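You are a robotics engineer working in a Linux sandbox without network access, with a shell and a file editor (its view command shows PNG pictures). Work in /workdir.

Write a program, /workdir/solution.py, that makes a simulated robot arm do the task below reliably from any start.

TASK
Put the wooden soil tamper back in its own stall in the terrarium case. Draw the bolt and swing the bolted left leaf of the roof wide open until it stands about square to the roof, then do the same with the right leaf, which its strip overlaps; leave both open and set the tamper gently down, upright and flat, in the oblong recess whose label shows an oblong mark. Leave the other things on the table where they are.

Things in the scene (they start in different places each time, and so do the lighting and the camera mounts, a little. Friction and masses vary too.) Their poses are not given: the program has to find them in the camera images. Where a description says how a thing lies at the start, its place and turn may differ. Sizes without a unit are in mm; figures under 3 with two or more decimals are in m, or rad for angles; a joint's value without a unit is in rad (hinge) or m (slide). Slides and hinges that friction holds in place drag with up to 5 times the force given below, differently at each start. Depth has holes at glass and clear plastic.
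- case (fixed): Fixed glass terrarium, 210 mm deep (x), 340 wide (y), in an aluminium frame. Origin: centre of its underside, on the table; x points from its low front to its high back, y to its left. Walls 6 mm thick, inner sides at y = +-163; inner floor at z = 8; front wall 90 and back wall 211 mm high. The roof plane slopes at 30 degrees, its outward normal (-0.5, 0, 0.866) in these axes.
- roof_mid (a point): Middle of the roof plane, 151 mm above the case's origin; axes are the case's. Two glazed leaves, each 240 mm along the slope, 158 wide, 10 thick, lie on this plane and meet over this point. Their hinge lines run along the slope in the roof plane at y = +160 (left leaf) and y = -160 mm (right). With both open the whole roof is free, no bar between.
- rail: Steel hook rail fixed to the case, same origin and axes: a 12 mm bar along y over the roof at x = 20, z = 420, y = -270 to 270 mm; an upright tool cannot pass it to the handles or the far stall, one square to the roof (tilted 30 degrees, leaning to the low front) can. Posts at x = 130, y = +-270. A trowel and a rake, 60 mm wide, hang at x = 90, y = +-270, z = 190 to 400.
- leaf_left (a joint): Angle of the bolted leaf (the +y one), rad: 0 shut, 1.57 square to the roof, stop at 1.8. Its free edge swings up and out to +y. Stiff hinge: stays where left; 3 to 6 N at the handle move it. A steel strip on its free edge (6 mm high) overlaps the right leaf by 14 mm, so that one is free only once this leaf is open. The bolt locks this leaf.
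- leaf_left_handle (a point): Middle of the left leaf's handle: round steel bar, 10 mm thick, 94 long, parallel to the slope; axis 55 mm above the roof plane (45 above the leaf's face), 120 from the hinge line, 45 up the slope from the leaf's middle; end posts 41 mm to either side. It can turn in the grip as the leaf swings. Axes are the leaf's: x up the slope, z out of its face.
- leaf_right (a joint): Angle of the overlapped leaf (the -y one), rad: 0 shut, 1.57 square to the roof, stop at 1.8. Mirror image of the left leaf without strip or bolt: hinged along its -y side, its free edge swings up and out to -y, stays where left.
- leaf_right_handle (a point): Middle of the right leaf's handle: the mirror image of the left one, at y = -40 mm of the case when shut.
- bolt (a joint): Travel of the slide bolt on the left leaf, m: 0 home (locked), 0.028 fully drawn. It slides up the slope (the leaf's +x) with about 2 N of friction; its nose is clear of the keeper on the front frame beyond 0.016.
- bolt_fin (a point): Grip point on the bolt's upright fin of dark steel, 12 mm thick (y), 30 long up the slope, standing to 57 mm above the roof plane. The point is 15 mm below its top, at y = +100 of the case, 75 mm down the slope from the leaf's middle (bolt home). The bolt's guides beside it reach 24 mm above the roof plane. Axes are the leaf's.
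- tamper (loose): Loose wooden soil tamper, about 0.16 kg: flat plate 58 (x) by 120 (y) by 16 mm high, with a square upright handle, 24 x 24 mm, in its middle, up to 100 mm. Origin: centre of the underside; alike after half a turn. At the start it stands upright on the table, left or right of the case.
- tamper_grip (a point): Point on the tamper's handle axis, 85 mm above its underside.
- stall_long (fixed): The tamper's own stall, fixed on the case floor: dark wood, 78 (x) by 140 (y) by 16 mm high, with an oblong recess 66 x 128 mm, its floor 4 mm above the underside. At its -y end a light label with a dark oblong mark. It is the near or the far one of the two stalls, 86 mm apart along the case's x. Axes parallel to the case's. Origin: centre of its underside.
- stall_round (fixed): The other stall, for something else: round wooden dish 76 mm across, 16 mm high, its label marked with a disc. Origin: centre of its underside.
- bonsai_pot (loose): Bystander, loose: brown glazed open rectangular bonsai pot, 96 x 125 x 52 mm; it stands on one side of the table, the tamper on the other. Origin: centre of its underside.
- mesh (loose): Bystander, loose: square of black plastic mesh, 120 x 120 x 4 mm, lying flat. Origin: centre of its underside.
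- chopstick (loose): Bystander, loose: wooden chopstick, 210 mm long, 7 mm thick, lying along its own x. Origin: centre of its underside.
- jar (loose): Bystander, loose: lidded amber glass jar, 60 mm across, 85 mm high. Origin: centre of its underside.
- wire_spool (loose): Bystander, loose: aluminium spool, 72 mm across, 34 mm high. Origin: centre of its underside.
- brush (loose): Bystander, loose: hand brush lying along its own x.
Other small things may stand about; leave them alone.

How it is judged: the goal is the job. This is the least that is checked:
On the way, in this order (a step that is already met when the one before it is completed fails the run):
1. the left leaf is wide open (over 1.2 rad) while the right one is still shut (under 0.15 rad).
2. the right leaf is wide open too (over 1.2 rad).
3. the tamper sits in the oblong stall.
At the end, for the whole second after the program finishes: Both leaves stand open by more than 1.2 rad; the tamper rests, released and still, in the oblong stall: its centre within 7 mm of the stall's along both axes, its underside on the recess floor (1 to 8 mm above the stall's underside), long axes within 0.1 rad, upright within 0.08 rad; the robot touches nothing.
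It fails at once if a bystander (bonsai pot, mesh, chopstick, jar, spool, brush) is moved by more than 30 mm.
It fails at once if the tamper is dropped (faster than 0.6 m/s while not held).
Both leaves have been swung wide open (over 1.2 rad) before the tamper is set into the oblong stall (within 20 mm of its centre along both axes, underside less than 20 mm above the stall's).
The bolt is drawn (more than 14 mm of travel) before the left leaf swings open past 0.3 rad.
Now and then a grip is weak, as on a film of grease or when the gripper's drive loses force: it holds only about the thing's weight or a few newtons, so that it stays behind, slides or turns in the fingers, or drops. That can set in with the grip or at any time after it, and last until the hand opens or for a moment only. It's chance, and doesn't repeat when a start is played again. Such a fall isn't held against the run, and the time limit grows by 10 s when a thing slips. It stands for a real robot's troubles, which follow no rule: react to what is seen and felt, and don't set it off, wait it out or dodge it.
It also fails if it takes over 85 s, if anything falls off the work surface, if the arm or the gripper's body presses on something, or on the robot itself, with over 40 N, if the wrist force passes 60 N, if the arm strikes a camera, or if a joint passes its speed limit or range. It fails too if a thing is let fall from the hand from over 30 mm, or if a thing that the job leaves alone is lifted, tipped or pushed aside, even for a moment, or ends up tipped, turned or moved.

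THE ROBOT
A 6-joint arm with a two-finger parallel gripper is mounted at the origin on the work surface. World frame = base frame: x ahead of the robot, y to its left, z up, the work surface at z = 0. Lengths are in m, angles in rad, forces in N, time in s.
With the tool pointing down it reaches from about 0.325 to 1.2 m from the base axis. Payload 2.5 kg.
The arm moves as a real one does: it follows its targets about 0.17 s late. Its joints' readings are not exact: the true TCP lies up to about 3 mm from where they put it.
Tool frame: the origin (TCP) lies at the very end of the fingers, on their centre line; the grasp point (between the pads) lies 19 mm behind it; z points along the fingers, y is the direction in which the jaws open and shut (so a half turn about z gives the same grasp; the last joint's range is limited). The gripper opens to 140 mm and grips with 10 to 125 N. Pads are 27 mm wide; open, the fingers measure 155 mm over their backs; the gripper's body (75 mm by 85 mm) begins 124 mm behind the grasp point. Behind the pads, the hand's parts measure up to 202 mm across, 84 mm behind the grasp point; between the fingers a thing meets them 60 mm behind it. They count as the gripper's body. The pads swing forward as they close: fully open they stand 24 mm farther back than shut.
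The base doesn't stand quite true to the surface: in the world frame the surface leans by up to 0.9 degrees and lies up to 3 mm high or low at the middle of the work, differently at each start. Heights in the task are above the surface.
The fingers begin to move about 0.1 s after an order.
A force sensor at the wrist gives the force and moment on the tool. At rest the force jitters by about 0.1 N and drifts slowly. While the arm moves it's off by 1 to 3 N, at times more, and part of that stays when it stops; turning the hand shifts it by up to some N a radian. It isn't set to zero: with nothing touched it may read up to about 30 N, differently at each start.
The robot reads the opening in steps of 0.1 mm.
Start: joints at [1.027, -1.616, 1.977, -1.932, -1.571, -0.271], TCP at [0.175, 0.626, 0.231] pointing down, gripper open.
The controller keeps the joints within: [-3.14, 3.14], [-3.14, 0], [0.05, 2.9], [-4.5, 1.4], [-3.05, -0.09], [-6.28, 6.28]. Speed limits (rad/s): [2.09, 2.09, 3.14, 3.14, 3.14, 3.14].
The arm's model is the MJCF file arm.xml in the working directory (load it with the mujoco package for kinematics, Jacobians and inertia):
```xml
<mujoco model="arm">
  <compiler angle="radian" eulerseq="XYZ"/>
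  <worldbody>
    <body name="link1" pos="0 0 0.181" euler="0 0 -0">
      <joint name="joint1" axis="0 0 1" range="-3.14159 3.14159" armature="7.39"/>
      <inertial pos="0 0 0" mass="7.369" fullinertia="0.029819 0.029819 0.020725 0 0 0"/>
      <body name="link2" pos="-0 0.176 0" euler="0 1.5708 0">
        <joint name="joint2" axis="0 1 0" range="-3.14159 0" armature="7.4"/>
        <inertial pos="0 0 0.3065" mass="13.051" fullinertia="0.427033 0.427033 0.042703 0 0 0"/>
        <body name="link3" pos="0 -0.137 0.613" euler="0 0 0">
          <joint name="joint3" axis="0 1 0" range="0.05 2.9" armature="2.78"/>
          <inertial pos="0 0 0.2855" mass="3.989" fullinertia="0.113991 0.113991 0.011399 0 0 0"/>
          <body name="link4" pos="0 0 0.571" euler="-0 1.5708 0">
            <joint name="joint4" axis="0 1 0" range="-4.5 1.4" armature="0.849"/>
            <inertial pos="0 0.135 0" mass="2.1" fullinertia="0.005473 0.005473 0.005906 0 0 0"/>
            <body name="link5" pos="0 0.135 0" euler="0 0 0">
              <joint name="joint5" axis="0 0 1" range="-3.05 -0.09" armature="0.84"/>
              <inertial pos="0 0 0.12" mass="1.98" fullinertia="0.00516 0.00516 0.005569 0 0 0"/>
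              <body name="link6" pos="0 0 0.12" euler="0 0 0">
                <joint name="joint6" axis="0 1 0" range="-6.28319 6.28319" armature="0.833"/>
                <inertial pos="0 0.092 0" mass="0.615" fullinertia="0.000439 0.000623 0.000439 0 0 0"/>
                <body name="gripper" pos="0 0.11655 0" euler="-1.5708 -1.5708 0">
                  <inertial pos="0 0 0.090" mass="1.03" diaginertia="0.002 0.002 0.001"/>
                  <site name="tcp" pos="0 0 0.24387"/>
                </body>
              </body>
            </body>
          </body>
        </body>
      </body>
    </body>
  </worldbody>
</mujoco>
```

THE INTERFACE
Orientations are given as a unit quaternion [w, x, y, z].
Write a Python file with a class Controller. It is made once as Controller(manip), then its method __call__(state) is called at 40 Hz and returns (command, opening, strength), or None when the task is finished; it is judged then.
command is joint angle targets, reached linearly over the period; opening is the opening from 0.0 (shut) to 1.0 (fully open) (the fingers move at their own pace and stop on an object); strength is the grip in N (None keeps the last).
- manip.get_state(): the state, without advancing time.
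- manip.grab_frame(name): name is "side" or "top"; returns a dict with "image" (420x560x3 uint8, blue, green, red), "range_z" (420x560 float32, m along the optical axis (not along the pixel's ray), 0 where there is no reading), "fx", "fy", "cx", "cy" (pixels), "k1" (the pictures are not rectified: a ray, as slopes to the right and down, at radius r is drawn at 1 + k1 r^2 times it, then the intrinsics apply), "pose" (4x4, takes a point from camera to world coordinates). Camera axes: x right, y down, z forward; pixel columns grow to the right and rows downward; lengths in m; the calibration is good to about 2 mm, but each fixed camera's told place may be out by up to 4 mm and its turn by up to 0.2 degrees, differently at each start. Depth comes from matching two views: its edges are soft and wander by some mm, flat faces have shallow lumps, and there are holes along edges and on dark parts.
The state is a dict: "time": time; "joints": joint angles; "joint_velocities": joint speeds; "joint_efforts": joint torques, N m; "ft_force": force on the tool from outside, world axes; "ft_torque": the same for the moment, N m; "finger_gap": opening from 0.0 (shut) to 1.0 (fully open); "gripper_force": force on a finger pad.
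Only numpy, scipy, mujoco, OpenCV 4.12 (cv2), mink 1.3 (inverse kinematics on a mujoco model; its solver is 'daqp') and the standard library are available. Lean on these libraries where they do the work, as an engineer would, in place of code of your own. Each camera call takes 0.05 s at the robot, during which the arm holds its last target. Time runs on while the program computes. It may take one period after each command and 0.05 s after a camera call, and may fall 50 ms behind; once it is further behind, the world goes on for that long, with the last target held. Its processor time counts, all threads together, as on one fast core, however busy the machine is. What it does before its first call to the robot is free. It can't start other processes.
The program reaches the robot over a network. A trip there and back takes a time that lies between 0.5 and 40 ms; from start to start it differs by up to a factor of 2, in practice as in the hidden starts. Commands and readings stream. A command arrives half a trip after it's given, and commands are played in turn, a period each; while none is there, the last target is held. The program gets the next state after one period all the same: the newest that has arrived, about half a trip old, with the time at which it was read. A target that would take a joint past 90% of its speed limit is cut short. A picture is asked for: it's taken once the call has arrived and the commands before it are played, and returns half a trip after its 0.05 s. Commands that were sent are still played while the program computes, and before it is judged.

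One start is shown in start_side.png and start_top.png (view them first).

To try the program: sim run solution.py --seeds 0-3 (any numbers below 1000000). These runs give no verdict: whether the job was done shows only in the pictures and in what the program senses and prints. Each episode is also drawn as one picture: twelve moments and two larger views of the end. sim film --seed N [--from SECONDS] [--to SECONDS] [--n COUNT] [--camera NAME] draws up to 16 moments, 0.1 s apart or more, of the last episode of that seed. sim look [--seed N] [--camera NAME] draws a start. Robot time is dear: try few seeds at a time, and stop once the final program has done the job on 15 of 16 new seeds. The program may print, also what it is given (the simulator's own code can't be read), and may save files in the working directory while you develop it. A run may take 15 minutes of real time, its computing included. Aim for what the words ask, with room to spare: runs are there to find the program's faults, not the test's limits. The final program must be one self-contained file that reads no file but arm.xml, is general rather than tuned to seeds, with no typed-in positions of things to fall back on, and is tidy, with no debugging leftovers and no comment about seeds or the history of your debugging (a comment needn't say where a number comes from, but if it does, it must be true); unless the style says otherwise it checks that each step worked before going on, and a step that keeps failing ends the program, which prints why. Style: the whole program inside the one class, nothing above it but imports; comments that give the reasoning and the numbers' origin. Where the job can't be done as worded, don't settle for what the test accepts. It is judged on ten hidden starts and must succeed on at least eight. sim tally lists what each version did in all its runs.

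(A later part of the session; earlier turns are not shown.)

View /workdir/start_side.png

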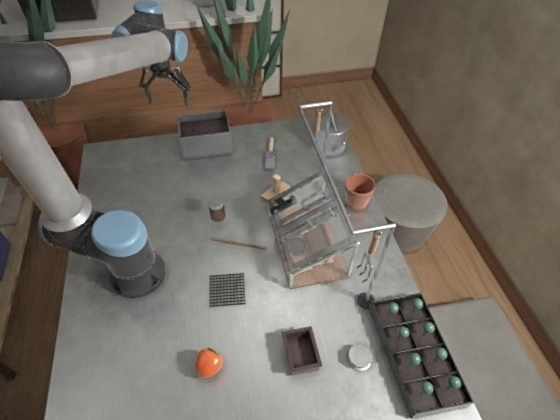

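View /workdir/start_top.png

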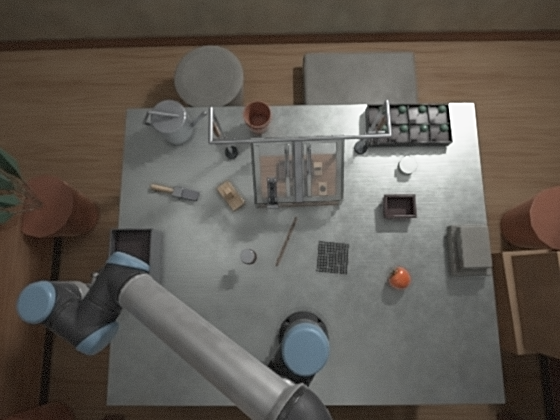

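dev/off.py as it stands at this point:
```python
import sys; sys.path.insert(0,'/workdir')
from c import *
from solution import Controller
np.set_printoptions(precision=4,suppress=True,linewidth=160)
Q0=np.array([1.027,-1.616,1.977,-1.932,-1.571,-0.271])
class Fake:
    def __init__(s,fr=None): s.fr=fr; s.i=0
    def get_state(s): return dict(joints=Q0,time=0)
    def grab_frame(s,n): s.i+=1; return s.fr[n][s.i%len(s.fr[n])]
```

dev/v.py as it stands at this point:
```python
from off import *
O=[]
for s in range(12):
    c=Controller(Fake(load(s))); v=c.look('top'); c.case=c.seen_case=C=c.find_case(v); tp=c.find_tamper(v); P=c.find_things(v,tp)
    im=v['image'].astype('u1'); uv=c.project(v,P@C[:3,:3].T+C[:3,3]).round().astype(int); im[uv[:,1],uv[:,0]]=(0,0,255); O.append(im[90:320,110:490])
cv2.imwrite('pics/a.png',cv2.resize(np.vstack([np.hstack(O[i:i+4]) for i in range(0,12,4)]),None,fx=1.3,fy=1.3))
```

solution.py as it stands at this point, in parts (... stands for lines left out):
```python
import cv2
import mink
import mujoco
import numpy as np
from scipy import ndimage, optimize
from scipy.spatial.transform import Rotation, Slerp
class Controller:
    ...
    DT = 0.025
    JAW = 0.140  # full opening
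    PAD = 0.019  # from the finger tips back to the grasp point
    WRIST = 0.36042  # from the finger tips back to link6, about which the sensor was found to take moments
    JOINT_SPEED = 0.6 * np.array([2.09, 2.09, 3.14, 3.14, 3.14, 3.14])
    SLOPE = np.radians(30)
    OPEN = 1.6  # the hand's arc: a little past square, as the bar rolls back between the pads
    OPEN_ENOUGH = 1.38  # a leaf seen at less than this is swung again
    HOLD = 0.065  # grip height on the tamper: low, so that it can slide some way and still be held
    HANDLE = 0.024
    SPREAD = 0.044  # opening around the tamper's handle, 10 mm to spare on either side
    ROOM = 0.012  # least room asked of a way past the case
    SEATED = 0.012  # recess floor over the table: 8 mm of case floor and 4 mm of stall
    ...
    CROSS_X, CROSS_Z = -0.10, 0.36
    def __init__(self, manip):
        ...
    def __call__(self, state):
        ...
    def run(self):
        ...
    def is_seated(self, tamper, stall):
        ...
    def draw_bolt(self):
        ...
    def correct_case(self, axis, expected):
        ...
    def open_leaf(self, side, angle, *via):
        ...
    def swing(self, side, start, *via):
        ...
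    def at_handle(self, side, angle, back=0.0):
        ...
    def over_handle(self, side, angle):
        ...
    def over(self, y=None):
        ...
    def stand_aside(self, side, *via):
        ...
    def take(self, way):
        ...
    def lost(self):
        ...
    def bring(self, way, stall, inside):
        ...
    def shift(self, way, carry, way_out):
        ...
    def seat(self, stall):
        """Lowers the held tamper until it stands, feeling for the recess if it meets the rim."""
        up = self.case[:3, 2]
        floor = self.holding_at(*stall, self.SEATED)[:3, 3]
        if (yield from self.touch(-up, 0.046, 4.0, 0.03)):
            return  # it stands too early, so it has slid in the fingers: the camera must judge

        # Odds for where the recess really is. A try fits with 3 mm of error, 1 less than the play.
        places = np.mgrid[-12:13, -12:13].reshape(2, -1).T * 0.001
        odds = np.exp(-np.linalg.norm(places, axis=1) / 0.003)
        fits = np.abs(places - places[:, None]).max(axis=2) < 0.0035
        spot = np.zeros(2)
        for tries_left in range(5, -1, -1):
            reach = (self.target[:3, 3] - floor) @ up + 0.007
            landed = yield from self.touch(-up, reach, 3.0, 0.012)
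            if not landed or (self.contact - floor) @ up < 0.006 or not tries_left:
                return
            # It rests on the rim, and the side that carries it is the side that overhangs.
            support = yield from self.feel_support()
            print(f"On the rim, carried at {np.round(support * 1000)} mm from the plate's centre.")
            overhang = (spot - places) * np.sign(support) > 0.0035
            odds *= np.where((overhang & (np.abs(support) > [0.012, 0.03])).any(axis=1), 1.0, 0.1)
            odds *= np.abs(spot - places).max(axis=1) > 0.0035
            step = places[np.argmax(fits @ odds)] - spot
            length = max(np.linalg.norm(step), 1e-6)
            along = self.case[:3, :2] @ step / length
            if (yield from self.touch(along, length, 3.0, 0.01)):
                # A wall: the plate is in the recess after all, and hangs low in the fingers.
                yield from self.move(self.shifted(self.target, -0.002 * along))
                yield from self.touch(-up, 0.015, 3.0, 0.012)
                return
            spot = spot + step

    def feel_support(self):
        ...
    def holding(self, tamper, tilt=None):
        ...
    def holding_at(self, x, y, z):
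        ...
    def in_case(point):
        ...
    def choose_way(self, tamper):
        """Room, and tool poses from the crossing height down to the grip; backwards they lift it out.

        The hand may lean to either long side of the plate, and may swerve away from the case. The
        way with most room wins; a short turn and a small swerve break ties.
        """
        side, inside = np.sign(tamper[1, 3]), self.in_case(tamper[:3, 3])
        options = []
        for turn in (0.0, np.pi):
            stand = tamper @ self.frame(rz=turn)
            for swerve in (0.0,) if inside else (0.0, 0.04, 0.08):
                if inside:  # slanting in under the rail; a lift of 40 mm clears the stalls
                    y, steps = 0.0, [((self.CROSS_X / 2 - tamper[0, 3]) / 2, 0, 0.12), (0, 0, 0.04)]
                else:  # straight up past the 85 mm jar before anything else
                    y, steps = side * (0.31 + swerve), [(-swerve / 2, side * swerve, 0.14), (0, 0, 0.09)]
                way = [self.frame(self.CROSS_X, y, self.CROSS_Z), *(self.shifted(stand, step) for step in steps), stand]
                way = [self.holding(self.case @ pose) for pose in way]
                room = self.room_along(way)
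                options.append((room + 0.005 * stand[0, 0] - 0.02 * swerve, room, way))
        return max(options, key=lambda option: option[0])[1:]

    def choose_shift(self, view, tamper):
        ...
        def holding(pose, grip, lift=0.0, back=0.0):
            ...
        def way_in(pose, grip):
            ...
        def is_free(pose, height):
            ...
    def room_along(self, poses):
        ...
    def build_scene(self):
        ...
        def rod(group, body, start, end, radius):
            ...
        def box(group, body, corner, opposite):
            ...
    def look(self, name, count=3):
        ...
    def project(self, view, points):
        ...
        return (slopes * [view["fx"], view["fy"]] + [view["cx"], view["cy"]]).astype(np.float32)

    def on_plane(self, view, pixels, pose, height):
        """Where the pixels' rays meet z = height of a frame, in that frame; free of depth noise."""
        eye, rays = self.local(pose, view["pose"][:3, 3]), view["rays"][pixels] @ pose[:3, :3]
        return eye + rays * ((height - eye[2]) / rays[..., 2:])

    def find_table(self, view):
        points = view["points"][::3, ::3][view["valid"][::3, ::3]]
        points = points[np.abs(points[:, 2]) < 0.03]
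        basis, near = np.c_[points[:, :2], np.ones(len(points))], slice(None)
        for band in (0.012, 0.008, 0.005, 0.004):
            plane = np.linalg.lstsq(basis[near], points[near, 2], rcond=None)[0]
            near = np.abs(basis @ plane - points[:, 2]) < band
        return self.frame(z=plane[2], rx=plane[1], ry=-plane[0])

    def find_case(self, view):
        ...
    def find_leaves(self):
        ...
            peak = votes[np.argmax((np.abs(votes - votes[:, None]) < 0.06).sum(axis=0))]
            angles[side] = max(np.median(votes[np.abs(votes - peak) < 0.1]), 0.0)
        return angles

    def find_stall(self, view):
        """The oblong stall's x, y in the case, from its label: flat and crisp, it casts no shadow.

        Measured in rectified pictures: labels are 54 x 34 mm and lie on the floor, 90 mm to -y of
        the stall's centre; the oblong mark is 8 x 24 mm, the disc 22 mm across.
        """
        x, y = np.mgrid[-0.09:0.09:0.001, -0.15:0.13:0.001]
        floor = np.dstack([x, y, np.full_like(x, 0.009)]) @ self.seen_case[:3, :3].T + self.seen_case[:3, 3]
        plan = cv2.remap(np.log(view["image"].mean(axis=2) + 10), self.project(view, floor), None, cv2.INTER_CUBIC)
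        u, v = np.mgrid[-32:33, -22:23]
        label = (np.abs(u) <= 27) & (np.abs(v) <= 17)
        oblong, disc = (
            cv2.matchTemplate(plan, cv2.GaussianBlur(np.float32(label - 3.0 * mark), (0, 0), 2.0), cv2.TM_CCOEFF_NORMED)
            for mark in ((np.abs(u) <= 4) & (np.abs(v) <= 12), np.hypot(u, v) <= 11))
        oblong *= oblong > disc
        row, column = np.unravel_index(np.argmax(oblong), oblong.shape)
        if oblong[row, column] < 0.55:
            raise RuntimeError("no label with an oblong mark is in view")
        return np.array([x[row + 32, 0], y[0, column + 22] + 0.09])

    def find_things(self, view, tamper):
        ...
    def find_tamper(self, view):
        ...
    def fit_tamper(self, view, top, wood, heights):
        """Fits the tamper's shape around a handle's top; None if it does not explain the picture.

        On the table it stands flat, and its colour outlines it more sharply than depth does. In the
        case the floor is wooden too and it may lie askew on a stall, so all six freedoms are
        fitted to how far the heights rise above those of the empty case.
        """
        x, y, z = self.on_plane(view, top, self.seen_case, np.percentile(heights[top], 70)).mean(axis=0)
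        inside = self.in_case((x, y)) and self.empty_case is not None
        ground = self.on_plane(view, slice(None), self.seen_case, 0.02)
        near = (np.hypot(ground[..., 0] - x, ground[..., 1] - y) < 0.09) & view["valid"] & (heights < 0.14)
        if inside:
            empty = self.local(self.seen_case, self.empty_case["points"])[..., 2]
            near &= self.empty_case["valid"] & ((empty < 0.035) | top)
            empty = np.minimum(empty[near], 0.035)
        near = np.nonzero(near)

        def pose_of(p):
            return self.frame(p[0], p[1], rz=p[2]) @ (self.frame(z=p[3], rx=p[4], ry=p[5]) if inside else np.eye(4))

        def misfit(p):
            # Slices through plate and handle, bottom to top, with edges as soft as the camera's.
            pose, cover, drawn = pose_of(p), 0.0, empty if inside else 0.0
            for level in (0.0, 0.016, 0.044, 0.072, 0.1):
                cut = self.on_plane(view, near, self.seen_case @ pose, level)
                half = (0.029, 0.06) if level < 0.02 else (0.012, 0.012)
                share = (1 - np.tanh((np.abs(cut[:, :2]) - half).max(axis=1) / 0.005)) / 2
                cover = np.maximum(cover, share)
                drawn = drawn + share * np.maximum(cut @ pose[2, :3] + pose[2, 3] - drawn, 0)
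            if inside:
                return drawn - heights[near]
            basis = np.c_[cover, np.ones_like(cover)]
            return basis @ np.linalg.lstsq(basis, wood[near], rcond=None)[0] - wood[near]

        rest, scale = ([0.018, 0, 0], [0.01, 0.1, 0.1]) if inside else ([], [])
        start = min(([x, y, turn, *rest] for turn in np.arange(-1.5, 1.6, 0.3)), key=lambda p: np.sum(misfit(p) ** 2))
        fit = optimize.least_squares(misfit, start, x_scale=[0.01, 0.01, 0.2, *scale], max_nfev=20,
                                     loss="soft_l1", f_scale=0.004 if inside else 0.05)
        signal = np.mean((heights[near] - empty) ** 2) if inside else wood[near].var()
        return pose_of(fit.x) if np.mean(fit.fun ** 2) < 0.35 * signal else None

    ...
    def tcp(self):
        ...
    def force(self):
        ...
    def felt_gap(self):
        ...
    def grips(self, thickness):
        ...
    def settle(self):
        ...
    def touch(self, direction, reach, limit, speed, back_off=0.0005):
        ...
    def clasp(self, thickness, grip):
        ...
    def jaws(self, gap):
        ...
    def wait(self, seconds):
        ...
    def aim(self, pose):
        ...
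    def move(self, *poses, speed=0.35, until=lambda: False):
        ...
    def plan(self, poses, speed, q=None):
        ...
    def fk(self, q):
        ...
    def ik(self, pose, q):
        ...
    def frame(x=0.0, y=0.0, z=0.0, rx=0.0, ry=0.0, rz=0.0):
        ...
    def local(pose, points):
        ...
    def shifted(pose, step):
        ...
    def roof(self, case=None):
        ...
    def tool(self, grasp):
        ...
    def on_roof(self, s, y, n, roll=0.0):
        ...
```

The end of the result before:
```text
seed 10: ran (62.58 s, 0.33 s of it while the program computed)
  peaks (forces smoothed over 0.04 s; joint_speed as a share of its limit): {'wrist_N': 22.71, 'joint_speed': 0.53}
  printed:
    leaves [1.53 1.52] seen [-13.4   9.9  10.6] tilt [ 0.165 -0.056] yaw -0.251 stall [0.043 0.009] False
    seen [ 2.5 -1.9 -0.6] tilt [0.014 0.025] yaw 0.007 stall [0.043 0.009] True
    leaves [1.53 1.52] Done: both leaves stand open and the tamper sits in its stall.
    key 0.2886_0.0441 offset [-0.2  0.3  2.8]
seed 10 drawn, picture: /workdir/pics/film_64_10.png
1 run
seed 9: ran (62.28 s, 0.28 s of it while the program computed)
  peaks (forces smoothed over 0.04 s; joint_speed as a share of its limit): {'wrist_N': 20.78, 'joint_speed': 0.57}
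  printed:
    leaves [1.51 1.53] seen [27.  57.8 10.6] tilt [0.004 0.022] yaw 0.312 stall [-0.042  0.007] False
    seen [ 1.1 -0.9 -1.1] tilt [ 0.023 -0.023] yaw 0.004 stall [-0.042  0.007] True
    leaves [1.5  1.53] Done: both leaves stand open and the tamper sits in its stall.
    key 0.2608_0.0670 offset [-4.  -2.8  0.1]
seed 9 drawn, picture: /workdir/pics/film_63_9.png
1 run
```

```bash
cd /workdir; python - <<'E'
s=open('solution.py').read()
def rep(a,b):
    global s
    assert s.count(a)==1,a
    s=s.replace(a,b)
rep("if not landed or (self.contact","if not landed or self.lost() or (self.contact")
rep("Measured in rectified pictures: labels are 54 x 34 mm and lie on the floor, 90 mm to -y of\n        the stall's","Read off rectified pictures: labels are about 54 x 34 mm and lie on the floor, 90 mm to -y of\n        the stall's")
rep('''        row, column = np.unravel_index(np.argmax(oblong), oblong.shape)
''','''        row, column = np.unravel_index(np.argmax(oblong), oblong.shape)  # the pattern's corner
''')
rep('''        for turn in (0.0, np.pi):
            stand =''','''        for turn in (0.0, np.pi):
            stand =''')
rep('''    def find_table(self, view):
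''','''    def find_table(self, view):
        """The work surface's frame: a plane fit that sheds whatever stands on it."""
''')
rep('''        def misfit(p):''','''        def misfit(p):''')
rep('''        return pose_of(fit.x) if np.mean''','''        # A fit to the real tamper was found to leave about 0.05 of the signal unexplained.
        return pose_of(fit.x) if np.mean''')
open('solution.py','w').write(s)
E
awk 'length>120{print FNR": "length}' solution.py; sed -n 1,345p solution.py
```

```text
import cv2
import mink
import mujoco
import numpy as np
from scipy import ndimage, optimize
from scipy.spatial.transform import Rotation, Slerp


class Controller:
    """Draws the bolt, opens both leaves of the terrarium and sets the tamper in its stall.

    The top camera finds things relative to the case. Camera and arm can disagree by more than the
    4 mm of play in the recess, so the hand feels the bolt's fin in three directions and corrects
    the case's place: `seen_case` is where the camera puts it, `case` where the arm finds it.

    Poses are 4x4 matrices. Roof coordinates are s (up the slope), y, and n (out of the roof).
    `side` is +1 for the left, -1 for the right. Sizes come from the task's description unless a
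    comment says otherwise. Actions are generators that yield once per control period; a step that
    cannot be done raises RuntimeError, which ends the program with its message.
    """

    DT = 0.025
    JAW = 0.140  # full opening
    PAD = 0.019  # from the finger tips back to the grasp point
    WRIST = 0.36042  # from the finger tips back to link6, about which the sensor was found to take moments
    JOINT_SPEED = 0.6 * np.array([2.09, 2.09, 3.14, 3.14, 3.14, 3.14])
    SLOPE = np.radians(30)
    OPEN = 1.6  # the hand's arc: a little past square, as the bar rolls back between the pads
    OPEN_ENOUGH = 1.38  # a leaf seen at less than this is swung again
    HOLD = 0.065  # grip height on the tamper: low, so that it can slide some way and still be held
    HANDLE = 0.024
    SPREAD = 0.044  # opening around the tamper's handle, 10 mm to spare on either side
    ROOM = 0.012  # least room asked of a way past the case
    SEATED = 0.012  # recess floor over the table: 8 mm of case floor and 4 mm of stall
    # Where the plate crosses an open leaf, case x and z. The leaf's edge is 0.31 high under it;
    # farther back is the rail, farther forward the wrist comes too close to the arm's base.
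    CROSS_X, CROSS_Z = -0.10, 0.36

    def __init__(self, manip):
        self.manip = manip
        self.model = mujoco.MjModel.from_xml_path("arm.xml")
        self.data = mujoco.MjData(self.model)
        self.solver = mink.Configuration(self.model)
        self.task = mink.FrameTask("tcp", "site", position_cost=1.0, orientation_cost=0.3)
        self.limits = [mink.ConfigurationLimit(self.model)]
        self.case = self.seen_case = self.empty_case = self.contact = self.tilt = self.scene = None
        self.state = manip.get_state()
        self.q = np.array(self.state["joints"])
        self.target = self.fk(self.q)
        self.gap, self.grip = self.JAW, 40.0
        self.zero = np.zeros(6)
        self.job = self.run()

    def __call__(self, state):
        self.state = state
        try:
            next(self.job)
        except StopIteration:
            return None
        except RuntimeError as error:
            print(f"Stopped at {state['time']:.1f} s: {error}.")
            return None
        return self.q.copy(), self.gap / self.JAW, self.grip

    # ---------------------------------------------------------------- the job

    def run(self):
        view = self.look("top")
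        self.case = self.seen_case = self.find_case(view)
        tamper = self.find_tamper(view)
        if tamper is None:
            raise RuntimeError("no upright tamper in view")

        yield from self.draw_bolt()
        yield from self.open_leaf(1, 0.0)
        yield from self.open_leaf(-1, 0.0, self.over(), self.over(0.05))
        yield from self.stand_aside(-1)
        for side, angle in self.find_leaves().items():
            if angle < self.OPEN_ENOUGH:
                yield from self.open_leaf(side, angle, self.over_handle(side, angle))
                yield from self.stand_aside(-1)

        self.empty_case = self.look("top")
        stall = self.find_stall(self.empty_case)
        # To reach the far stall the hand must lean like the roof to pass the rail. At the near one
        # less lean will do, which keeps the wrist off the arm's own shoulder.
        self.tilt = self.SLOPE if stall[0] > 0 else np.radians(22)
        self.scene = self.build_scene()
        for _ in range(5):
            room, way = self.choose_way(tamper)
            inside = self.in_case(tamper[:3, 3])
            shift = self.choose_shift(view, tamper) if room < self.ROOM and not inside else None
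            if shift:
                print("The tamper stands too close to the case; moving it clear first.")
                way_out = yield from self.shift(*shift)
            elif room > 0:
                way_out = yield from self.bring(way, stall, inside)
            else:
                raise RuntimeError("there is no room for the hand at the tamper")
            yield from self.jaws(self.SPREAD)

            # Look from the side of the case that the tamper did not come from, then from the other.
            side = -1 if tamper[1, 3] > 0 else 1
            for side, via in ((side, way_out), (-side, [])):
                yield from self.stand_aside(side, *via)
                view = self.look("top", 5)
                tamper = self.find_tamper(view)
                if tamper is not None:
                    break
            else:
                raise RuntimeError("the tamper has toppled or is hidden")
            if self.is_seated(tamper, stall):
                break
        else:
            raise RuntimeError("the tamper would not go into its recess")
        if min(self.find_leaves().values()) < 1.25:
            raise RuntimeError("a leaf no longer stands open")
        print("Done: both leaves stand open and the tamper sits in its stall.")

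    def is_seated(self, tamper, stall):
        """Flat and this low, this near the stall, it can only be in the recess.

        On the rim the plate lies 12 mm higher; with one edge on it, 6 mm higher and tilted by 0.1
        rad or more. Sideways the depth picture wanders by some mm, hence the wider bound.
        """
        return (np.abs(tamper[:2, 3] - stall).max() < 0.012 and tamper[2, 3] < self.SEATED + 0.005
                and np.hypot(*tamper[:2, 2]) < 0.08 and abs(tamper[0, 1]) < 0.15)

    # ---------------------------------------------------------------- bolt

    def draw_bolt(self):
        """Draws the bolt, and on the way fixes the case's n, y and s by touch."""
        up_slope, _, normal = self.roof()[:3, :3].T
        top = 0.057 + self.PAD  # grasp point's n when the finger tips rest on the fin
        self.gap = 0.0
        # Camera and arm were found to disagree by up to 11 mm; the searches allow for 18.
        yield from self.move(self.on_roof(-0.04, 0.22, 0.18), self.on_roof(-0.07, 0.1, top + 0.04),
                             self.on_roof(-0.075, 0.1, top + 0.018))
        if not (yield from self.touch(-normal, 0.036, 3.0, 0.008)):
            raise RuntimeError("the top of the bolt's fin is not where it was seen")
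        self.correct_case(2, 0.057)
        yield from self.move(self.on_roof(-0.075, 0.1, top + 0.003))

        for _ in range(3):
            # The finger tips stay 8 mm above the bolt's guides.
            yield from self.jaws(0.04)
            yield from self.move(self.on_roof(-0.075, 0.1, 0.051), speed=0.1)
            if not (yield from self.clasp(0.012, 50.0)):
                continue
            self.correct_case(1, 0.1)
            # The bolt need not start quite home, so this pull ends well short of its 28 mm.
            yield from self.touch(up_slope, 0.02, 13.0, 0.012)
            yield from self.wait(0.2)
            yield from self.jaws(0.03)
            yield from self.move(self.on_roof(-0.095, 0.1, 0.055), speed=0.1)
            yield from self.jaws(0.0)
            if self.felt_gap() < 0.003:  # the fingers shut where the fin stood: it has moved
                break
            print("The bolt stayed behind.")
        else:
            raise RuntimeError("the bolt does not come")

        # Push it to its stop with the shut fingers; 13 N is more than its worst friction, 10 N.
        # There the tips are half a fin and half a pad below the grip point of the drawn bolt.
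        stop = -0.075 + 0.028 - 0.015 - 0.0135
        if not (yield from self.touch(up_slope, 0.038, 13.0, 0.007)):
            raise RuntimeError("the bolt's stop was not felt")
        if self.local(self.roof(), self.contact)[0] < stop - 0.015:
            raise RuntimeError("the bolt jams short of its stop")
        self.correct_case(0, stop)
        yield from self.move(self.on_roof(-0.083, 0.1, 0.055), self.on_roof(-0.075, 0.1, 0.11), speed=0.15)

    def correct_case(self, axis, expected):
        """Shifts the case along a roof axis so that the last contact has the expected coordinate."""
        error = self.local(self.roof(), self.contact)[axis] - expected
        self.case = self.shifted(self.case, error * self.roof()[:3, axis])

    # ---------------------------------------------------------------- leaves

    def open_leaf(self, side, angle, *via):
        for _ in range(3):
            if (yield from self.swing(side, angle, *via)):
                return
            yield from self.stand_aside(side)
            angle = self.find_leaves()[side]
            print(f"Lost the handle; the leaf stands at {angle:.2f} rad.")
            if angle > self.OPEN_ENOUGH:
                return
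            via = [self.over_handle(side, angle)]
        raise RuntimeError(f"the {'left' if side > 0 else 'right'} leaf does not come open")

    def swing(self, side, start, *via):
        """Swings a leaf open from `start` and lets go. True if the bar stayed in the fingers."""
        bar = 0.009  # the pads give: the 10 mm bar reads 9.3 mm at 10 N and 6.5 mm at 70 N
        self.gap = 0.04
        yield from self.move(*via, self.at_handle(side, start, 0.055), self.at_handle(side, start), speed=0.3)
        held = yield from self.clasp(bar, 70.0)
        give, angle = self.target[:3, 3] - self.at_handle(side, start)[:3, 3], start
        periods = int((0.6 + 2.0 * (self.OPEN - start)) / self.DT)
        for share in (1 - np.cos(np.linspace(0, np.pi, periods))) / 2:
            # The stiffest hinge takes 30 N; the wrist may take 60.
            held = held and self.grips(bar) and np.linalg.norm(self.force()) < 48
            if not held:
                break
            angle = start + share * (self.OPEN - start)
            # Hinge friction acts only along the arc, so force along the hinge or the radius is
            # path error: yield to what exceeds the moving sensor's 3 N.
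            leaf = (self.roof() @ self.frame(rx=-side * angle))[:3, :3]
            for axis in (leaf[:, 0], leaf @ [0, -side * 0.120, 0.055] / 0.132):
                push = self.force() @ axis
                give += axis * (push - np.clip(push, -3, 3)) * 0.0005 * self.DT
            self.aim(self.shifted(self.at_handle(side, angle), give))
            yield
        yield from self.wait(0.25 if held else 0.0)
        held = held and self.grips(bar)
        yield from self.jaws(0.04)
        yield from self.move(self.at_handle(side, angle, 0.055), speed=0.3)
        return held

    def at_handle(self, side, angle, back=0.0):
        """Tool pose with the bar 5 mm deep in the pads, or `back` from there.

        The hand rolls half as far as the leaf, which keeps its knuckles off the leaf's free edge.
        """
        s, y, n, _ = self.frame(y=side * 0.16, rx=-side * angle) @ [0.045, -side * 0.12, 0.055, 1]
        return self.on_roof(s, y, n, -side * angle / 2) @ self.frame(z=0.005 - back)

    def over_handle(self, side, angle):
        return self.over(self.local(self.case, self.at_handle(side, angle, 0.055)[:3, 3])[1])

    def over(self, y=None):
        """Tool pose in the lane that clears open leaves (n = 0.17) and the rail (s = 0.15)."""
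        return self.on_roof(0.04, self.local(self.case, self.target[:3, 3])[1] if y is None else y, 0.23)

    def stand_aside(self, side, *via):
        """Takes the arm out of the top camera's view of the case."""
        yield from self.move(*via, self.over(), self.over(side * 0.35))
        yield from self.wait(0.15)

    # ---------------------------------------------------------------- tamper

    def take(self, way):
        """Goes down a way to the tamper and grips it. True if the fingers have it."""
        self.gap = self.SPREAD
        yield from self.move(self.over(self.local(self.case, way[0][:3, 3])[1]), *way)
        # 30 N carries the tamper's 1.6 N easily, yet lets it slide before a bump overloads the wrist.
        return (yield from self.clasp(self.HANDLE, 30.0))

    def lost(self):
        return not self.grips(self.HANDLE)

    def bring(self, way, stall, inside):
        """One try at setting the tamper in its stall. Returns the empty hand's way out."""
        if not (yield from self.take(way)):
            return way[-2::-1]
        yield from self.move(way[-2], speed=0.12)
        yield from self.wait(0.15)
        if self.lost():
            print("The tamper stayed behind.")
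            return way[-2::-1]
        carry = [] if inside else [way[1], way[0], self.holding_at(self.CROSS_X, stall[1], self.CROSS_Z),
                                   self.holding_at(*stall, 0.14)]  # from here straight down, behind the front wall
        # Fast only down to 0.08: a tamper that has slid in the fingers hangs up to 50 mm low. An
        # emptied hand keeps to the checked way until it is between the leaves, but must not go on
        # down, as the tamper may have fallen there.
        yield from self.move(*carry, self.holding_at(*stall, 0.08), speed=0.3,
                             until=lambda: self.lost() and abs(self.local(self.case, self.tcp())[1]) < 0.1)
        if not self.lost():
            yield from self.seat(stall)
        if self.lost():
            print("The tamper slipped from the fingers.")
        return [self.target @ self.frame(z=-0.04)]

    def shift(self, way, carry, way_out):
        """Sets the tamper down a little farther off. Returns the empty hand's way out."""
        if not (yield from self.take(way)):
            return way[::-1]
        yield from self.move(*carry, speed=0.1, until=self.lost)
        if self.lost():
            return [self.target @ self.frame(z=-0.08), way[0]]
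        yield from self.touch(-self.case[:3, 2], 0.024, 3.0, 0.012)
        return way_out

    def seat(self, stall):
        """Lowers the held tamper until it stands, feeling for the recess if it meets the rim."""
        up = self.case[:3, 2]
        floor = self.holding_at(*stall, self.SEATED)[:3, 3]
        if (yield from self.touch(-up, 0.046, 4.0, 0.03)):
            return  # it stands too early, so it has slid in the fingers: the camera must judge

        # Odds for where the recess really is. A try fits with 3 mm of error, 1 less than the play.
        places = np.mgrid[-12:13, -12:13].reshape(2, -1).T * 0.001
        odds = np.exp(-np.linalg.norm(places, axis=1) / 0.003)
        fits = np.abs(places - places[:, None]).max(axis=2) < 0.0035
        spot = np.zeros(2)
        for tries_left in range(5, -1, -1):
            reach = (self.target[:3, 3] - floor) @ up + 0.007
            landed = yield from self.touch(-up, reach, 3.0, 0.012)
            if not landed or self.lost() or (self.contact - floor) @ up < 0.006 or not tries_left:
                return
            # It rests on the rim, and the side that carries it is the side that overhangs.
            support = yield from self.feel_support()
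            print(f"On the rim, carried at {np.round(support * 1000)} mm from the plate's centre.")
            overhang = (spot - places) * np.sign(support) > 0.0035
            odds *= np.where((overhang & (np.abs(support) > [0.012, 0.03])).any(axis=1), 1.0, 0.1)
            odds *= np.abs(spot - places).max(axis=1) > 0.0035
            step = places[np.argmax(fits @ odds)] - spot
            length = max(np.linalg.norm(step), 1e-6)
            along = self.case[:3, :2] @ step / length
            if (yield from self.touch(along, length, 3.0, 0.01)):
                # A wall: the plate is in the recess after all, and hangs low in the fingers.
                yield from self.move(self.shifted(self.target, -0.002 * along))
                yield from self.touch(-up, 0.015, 3.0, 0.012)
                return
            spot = spot + step

    def feel_support(self):
        """Where on the plate (x, y) the load acts, from the wrench pressed down and 4 mm higher."""
        up = self.case[:3, 2]
        yield from self.touch(-up, 0.004, 5.0, 0.005, back_off=-0.0004)
        yield from self.settle()
        pressed = self.zero
        yield from self.move(self.shifted(self.target, 0.004 * up))
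        yield from self.settle()
        force, moment = (pressed - self.zero).reshape(2, 3) @ self.case[:3, :3]
        wrist = (self.holding(np.eye(4)) @ [0, 0, -self.WRIST, 1])[:3]
        moment += np.cross(wrist, force)
        return np.array([-moment[1], moment[0]]) / max(force[2], 1.0)

    def holding(self, tamper, tilt=None):
        """Tool pose that holds a tamper, jaws along its plate, the hand leaning to its -x."""
        return self.tool(tamper @ self.frame(z=self.HOLD, ry=-(tilt or self.tilt)))

    def holding_at(self, x, y, z):
        return self.holding(self.case @ self.frame(x, y, z))

    @staticmethod
    def in_case(point):
        return abs(point[0]) < 0.105 and abs(point[1]) < 0.17

    def choose_way(self, tamper):
        """Room, and tool poses from the crossing height down to the grip; backwards they lift it out.

        The hand may lean to either long side of the plate, and may swerve away from the case. The
        way with most room wins; a short turn and a small swerve break ties.
```

```bash
cd /workdir; python - <<'E'
s=open('solution.py').read()
def rep(a,b):
    global s
    assert s.count(a)==1,a
    s=s.replace(a,b)
rep("13 N is more than its worst friction, 10 N.","15 N is well over its worst friction, 10 N.")
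rep("0.038, 13.0, 0.007","0.038, 15.0, 0.007")
rep('''            print("The tamper slipped from the fingers.")
''','''            print("The tamper slipped from the fingers.")
            return []
''')
rep("    HANDLE = 0.024\n","    HANDLE = 0.024  # thickness of the tamper's handle\n")
open('solution.py','w').write(s)
E
sim run solution.py --seeds 100-107
```

```text
seed 100: ran (54.58 s, 0.14 s of it while the program computed)
  peaks (forces smoothed over 0.04 s; joint_speed as a share of its limit): {'wrist_N': 26.35, 'joint_speed': 0.59}
  printed:
    Done: both leaves stand open and the tamper sits in its stall.
seed 101: ran (51.22 s, 0.23 s of it while the program computed)
  peaks (forces smoothed over 0.04 s; joint_speed as a share of its limit): {'wrist_N': 25.27, 'joint_speed': 0.56}
  printed:
    Done: both leaves stand open and the tamper sits in its stall.
seed 102: ran (53.98 s, 0.28 s of it while the program computed)
  peaks (forces smoothed over 0.04 s; joint_speed as a share of its limit): {'wrist_N': 25.46, 'joint_speed': 0.6}
  printed:
    Done: both leaves stand open and the tamper sits in its stall.
seed 103: ran (54.42 s, 0.23 s of it while the program computed)
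  peaks (forces smoothed over 0.04 s; joint_speed as a share of its limit): {'wrist_N': 24.41, 'joint_speed': 0.6}
  printed:
    Done: both leaves stand open and the tamper sits in its stall.
seed 104: ran (52.56 s, 0.23 s of it while the program computed)
  peaks (forces smoothed over 0.04 s; joint_speed as a share of its limit): {'wrist_N': 24.11, 'joint_speed': 0.6}
  printed:
    Done: both leaves stand open and the tamper sits in its stall.
seed 105: ran (65.53 s, 0.97 s of it while the program computed)
  peaks (forces smoothed over 0.04 s; joint_speed as a share of its limit): {'wrist_N': 25.77, 'joint_speed': 0.6}
  printed:
    The tamper stands too close to the case; moving it clear first.
    Done: both leaves stand open and the tamper sits in its stall.
seed 106: ran (53.23 s, 0.22 s of it while the program computed)
  peaks (forces smoothed over 0.04 s; joint_speed as a share of its limit): {'wrist_N': 23.67, 'joint_speed': 0.57}
  printed:
    Done: both leaves stand open and the tamper sits in its stall.
seed 107: ran (56.01 s, 0.17 s of it while the program computed)
  peaks (forces smoothed over 0.04 s; joint_speed as a share of its limit): {'wrist_N': 23.71, 'joint_speed': 0.56}
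  printed:
    On the rim, carried at [29.  1.] mm from the plate's centre.
    Done: both leaves stand open and the tamper sits in its stall.
seed 100 drawn, picture: /workdir/pics/film_72_100.png
seed 101 drawn, picture: /workdir/pics/film_72_101.png
seed 102 drawn, picture: /workdir/pics/film_72_102.png
seed 103 drawn, picture: /workdir/pics/film_72_103.png
seed 104 drawn, picture: /workdir/pics/film_72_104.png
seed 105 drawn, picture: /workdir/pics/film_72_105.png
seed 106 drawn, picture: /workdir/pics/film_72_106.png
seed 107 drawn, picture: /workdir/pics/film_72_107.png
8 run
```

```bash
cd /workdir; sim run solution.py --seeds 108-115; python - <<'E'
import cv2,glob,numpy as np
T=[]
for s in range(100,116):
    im=cv2.imread(sorted(glob.glob(f'/workdir/pics/film_*_{s}.png'))[-1])[675+90:675+330,120:480]
    im=cv2.resize(im,None,fx=1.38,fy=1.38,interpolation=cv2.INTER_CUBIC); im=cv2.convertScaleAbs(im,alpha=1.25); cv2.putText(im,str(s),(5,20),0,.7,(0,255,255),2); T.append(im)
cv2.imwrite('/workdir/pics/a.png',np.vstack([np.hstack(T[i:i+4]) for i in range(0,16,4)]))
E
```

View /workdir/pics/a.png

```text
seed 108: ran (58.78 s, 0.11 s of it while the program computed)
  peaks (forces smoothed over 0.04 s; joint_speed as a share of its limit): {'wrist_N': 24.28, 'joint_speed': 0.54}
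  printed:
    On the rim, carried at [ 29. -38.] mm from the plate's centre.
    On the rim, carried at [ -9. -16.] mm from the plate's centre.
    Done: both leaves stand open and the tamper sits in its stall.
seed 109: ran (52.02 s, 0.17 s of it while the program computed)
  peaks (forces smoothed over 0.04 s; joint_speed as a share of its limit): {'wrist_N': 24.18, 'joint_speed': 0.53}
  printed:
    Done: both leaves stand open and the tamper sits in its stall.
seed 110: ran (55.03 s, 0.18 s of it while the program computed)
  peaks (forces smoothed over 0.04 s; joint_speed as a share of its limit): {'wrist_N': 23.72, 'joint_speed': 0.55}
  printed:
    Done: both leaves stand open and the tamper sits in its stall.
seed 111: ran (52.47 s, 0.23 s of it while the program computed)
  peaks (forces smoothed over 0.04 s; joint_speed as a share of its limit): {'wrist_N': 26.87, 'joint_speed': 0.59}
  printed:
    Done: both leaves stand open and the tamper sits in its stall.
seed 112: ran (53.43 s, 0.16 s of it while the program computed)
  peaks (forces smoothed over 0.04 s; joint_speed as a share of its limit): {'wrist_N': 26.2, 'joint_speed': 0.59}
  printed:
    Done: both leaves stand open and the tamper sits in its stall.
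seed 113: ran (52.9 s, 0.18 s of it while the program computed)
  peaks (forces smoothed over 0.04 s; joint_speed as a share of its limit): {'wrist_N': 25.89, 'joint_speed': 0.58}
  printed:
    Done: both leaves stand open and the tamper sits in its stall.
seed 114: ran (52.29 s, 0.1 s of it while the program computed)
  peaks (forces smoothed over 0.04 s; joint_speed as a share of its limit): {'wrist_N': 26.93, 'joint_speed': 0.57}
  printed:
    Done: both leaves stand open and the tamper sits in its stall.
seed 115: ran (52.17 s, 0.21 s of it while the program computed)
  peaks (forces smoothed over 0.04 s; joint_speed as a share of its limit): {'wrist_N': 23.87, 'joint_speed': 0.6}
  printed:
    Done: both leaves stand open and the tamper sits in its stall.
seed 108 drawn, picture: /workdir/pics/film_80_108.png
seed 109 drawn, picture: /workdir/pics/film_80_109.png
seed 110 drawn, picture: /workdir/pics/film_80_110.png
seed 111 drawn, picture: /workdir/pics/film_80_111.png
seed 112 drawn, picture: /workdir/pics/film_80_112.png
seed 113 drawn, picture: /workdir/pics/film_80_113.png
seed 114 drawn, picture: /workdir/pics/film_80_114.png
seed 115 drawn, picture: /workdir/pics/film_80_115.png
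8 run
```

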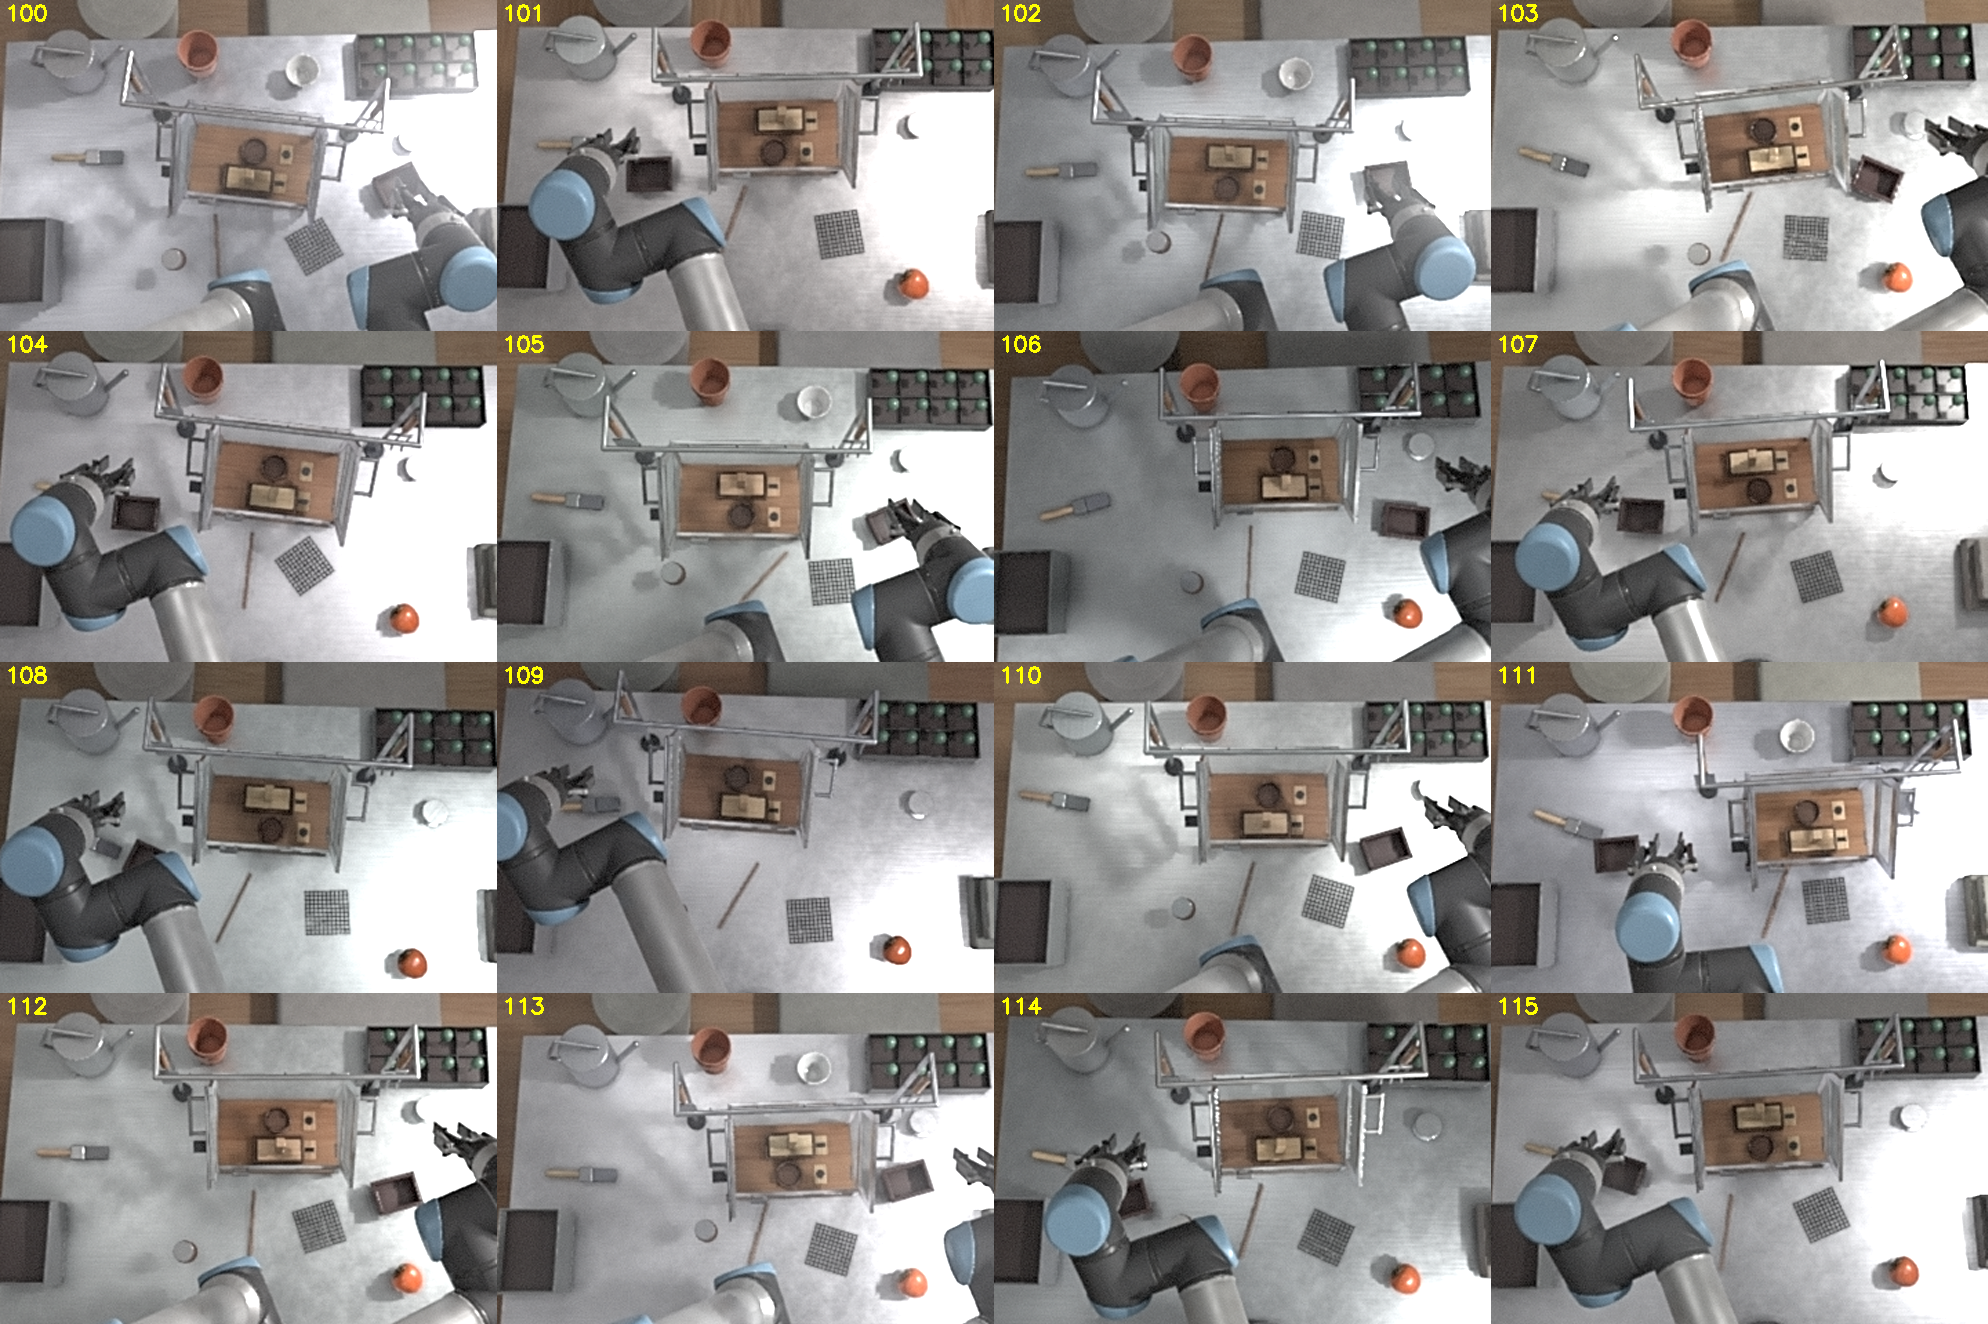

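```bash
cd /workdir; sim tally | tail -25; cat > dev/v.py <<'E'
from off import *
import os
O=[]
for f in sorted(glob.glob('data/r_*'),key=os.path.getmtime)[-16:]:
    R=pickle.load(open(f,'rb')); T=[x['image'].astype('f4') for t,n,x in R['fr'] if n=='top']
    a,b=np.mean(T[:3],0).mean(2),np.mean(T[-3:],0).mean(2); b*=np.median(a/(b+1))
    O.append(np.clip(np.dstack([a,a,b]),0,255).astype('u1')[90:320,110:490])
cv2.imwrite('pics/a.png',cv2.resize(np.vstack([np.hstack(O[i:i+4]) for i in range(0,16,4)]),None,fx=1.3,fy=1.3))
E
python dev/v.py; grep -n "print(" solution.py; grep -nci "seed" solution.py
```

View /workdir/pics/a.png

```text
versions 1-1: 12 runs
version 2, dev/t.py: 1 runs, on seeds 0; peak wrist force 51 N, highest fall 0 mm, largest shift of a thing to be left alone 0 mm
version 3, dev/t.py: 4 runs, on seeds 0-3; peak wrist force 19 N, highest fall 0 mm, largest shift of a thing to be left alone 0 mm
version 4, dev/t.py: 2 runs, on seeds 1-2; peak wrist force 46 N, highest fall 0 mm, largest shift of a thing to be left alone 0 mm
version 5, dev/t2.py: 28 runs, on seeds 12-39; peak wrist force 0 N, highest fall 0 mm, largest shift of a thing to be left alone 0 mm
version 6, dev/t.py: 4 runs, on seeds 4,19,25,37; peak wrist force 25 N, highest fall 0 mm, largest shift of a thing to be left alone 0 mm
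version 7, dev/i1.py: 1 runs, on seeds 6; peak wrist force 22 N, highest fall 0 mm, largest shift of a thing to be left alone 0 mm
version 8, dev/i2.py: 1 runs, on seeds 7; peak wrist force 22 N, highest fall 0 mm, largest shift of a thing to be left alone 0 mm
version 9, dev/i3.py: 1 runs, on seeds 10; peak wrist force 23 N, highest fall 0 mm, largest shift of a thing to be left alone 0 mm
version 10, dev/t.py: 8 runs, on seeds 40-47; peak wrist force 25 N, highest fall 0 mm, largest shift of a thing to be left alone 0 mm
version 11, dev/i3.py: 1 runs, on seeds 10; peak wrist force 23 N, highest fall 0 mm, largest shift of a thing to be left alone 0 mm
version 12, dev/i4.py: 1 runs, on seeds 9; peak wrist force 21 N, highest fall 0 mm, largest shift of a thing to be left alone 0 mm
version 13, solution.py as it stands: 16 runs, on seeds 100-115; peak wrist force 27 N, highest fall 0 mm, largest shift of a thing to be left alone 0 mm
61:            print(f"Stopped at {state['time']:.1f} s: {error}.")
94:                print("The tamper stands too close to the case; moving it clear first.")
118:        print("Done: both leaves stand open and the tamper sits in its stall.")
159:            print("The bolt stayed behind.")
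186:            print(f"Lost the handle; the leaf stands at {angle:.2f} rad.")
259:            print("The tamper stayed behind.")
271:            print("The tamper slipped from the fingers.")
304:            print(f"On the rim, carried at {np.round(support * 1000)} mm from the plate's centre.")
708:            print("The grip is poor; letting go.")
0
```

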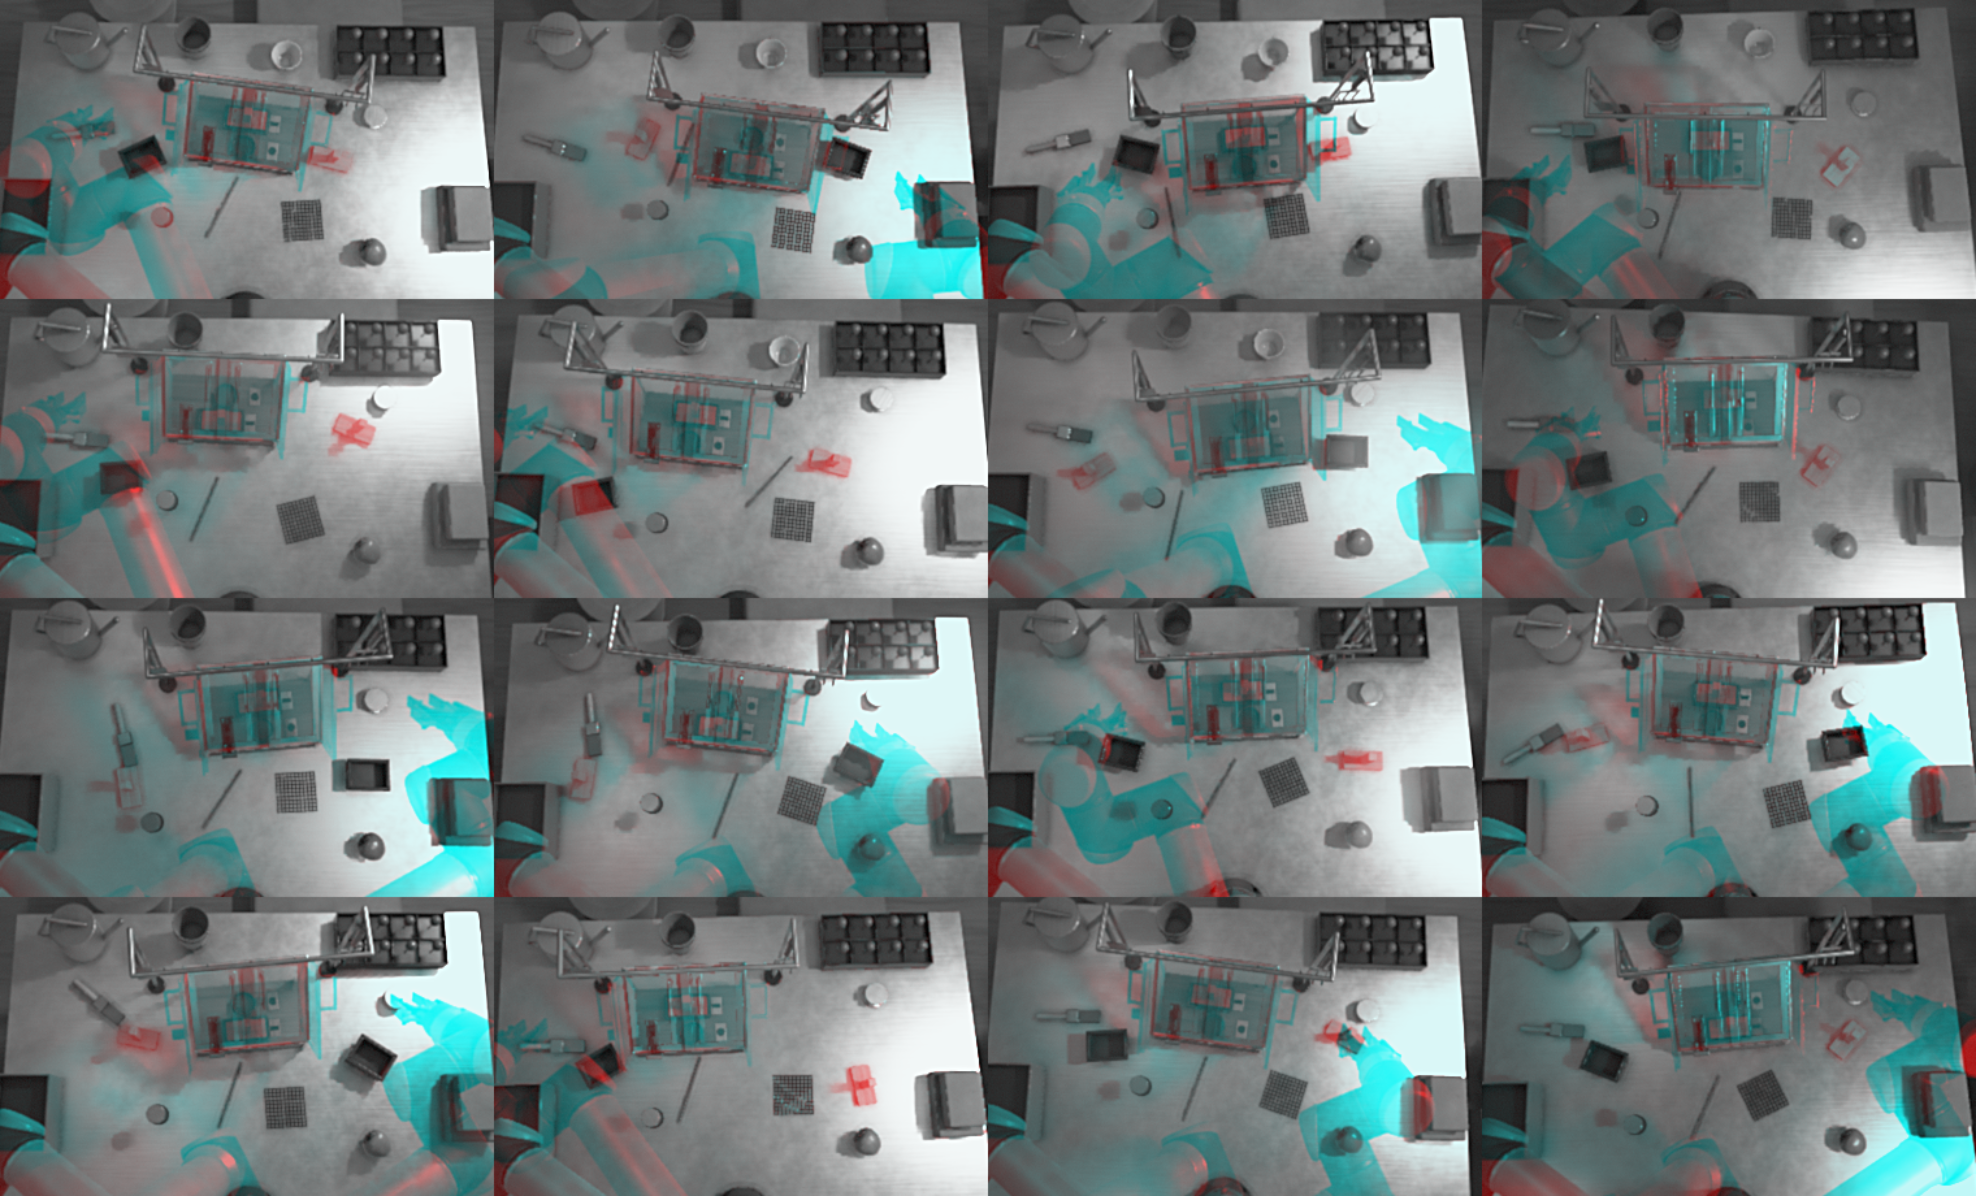

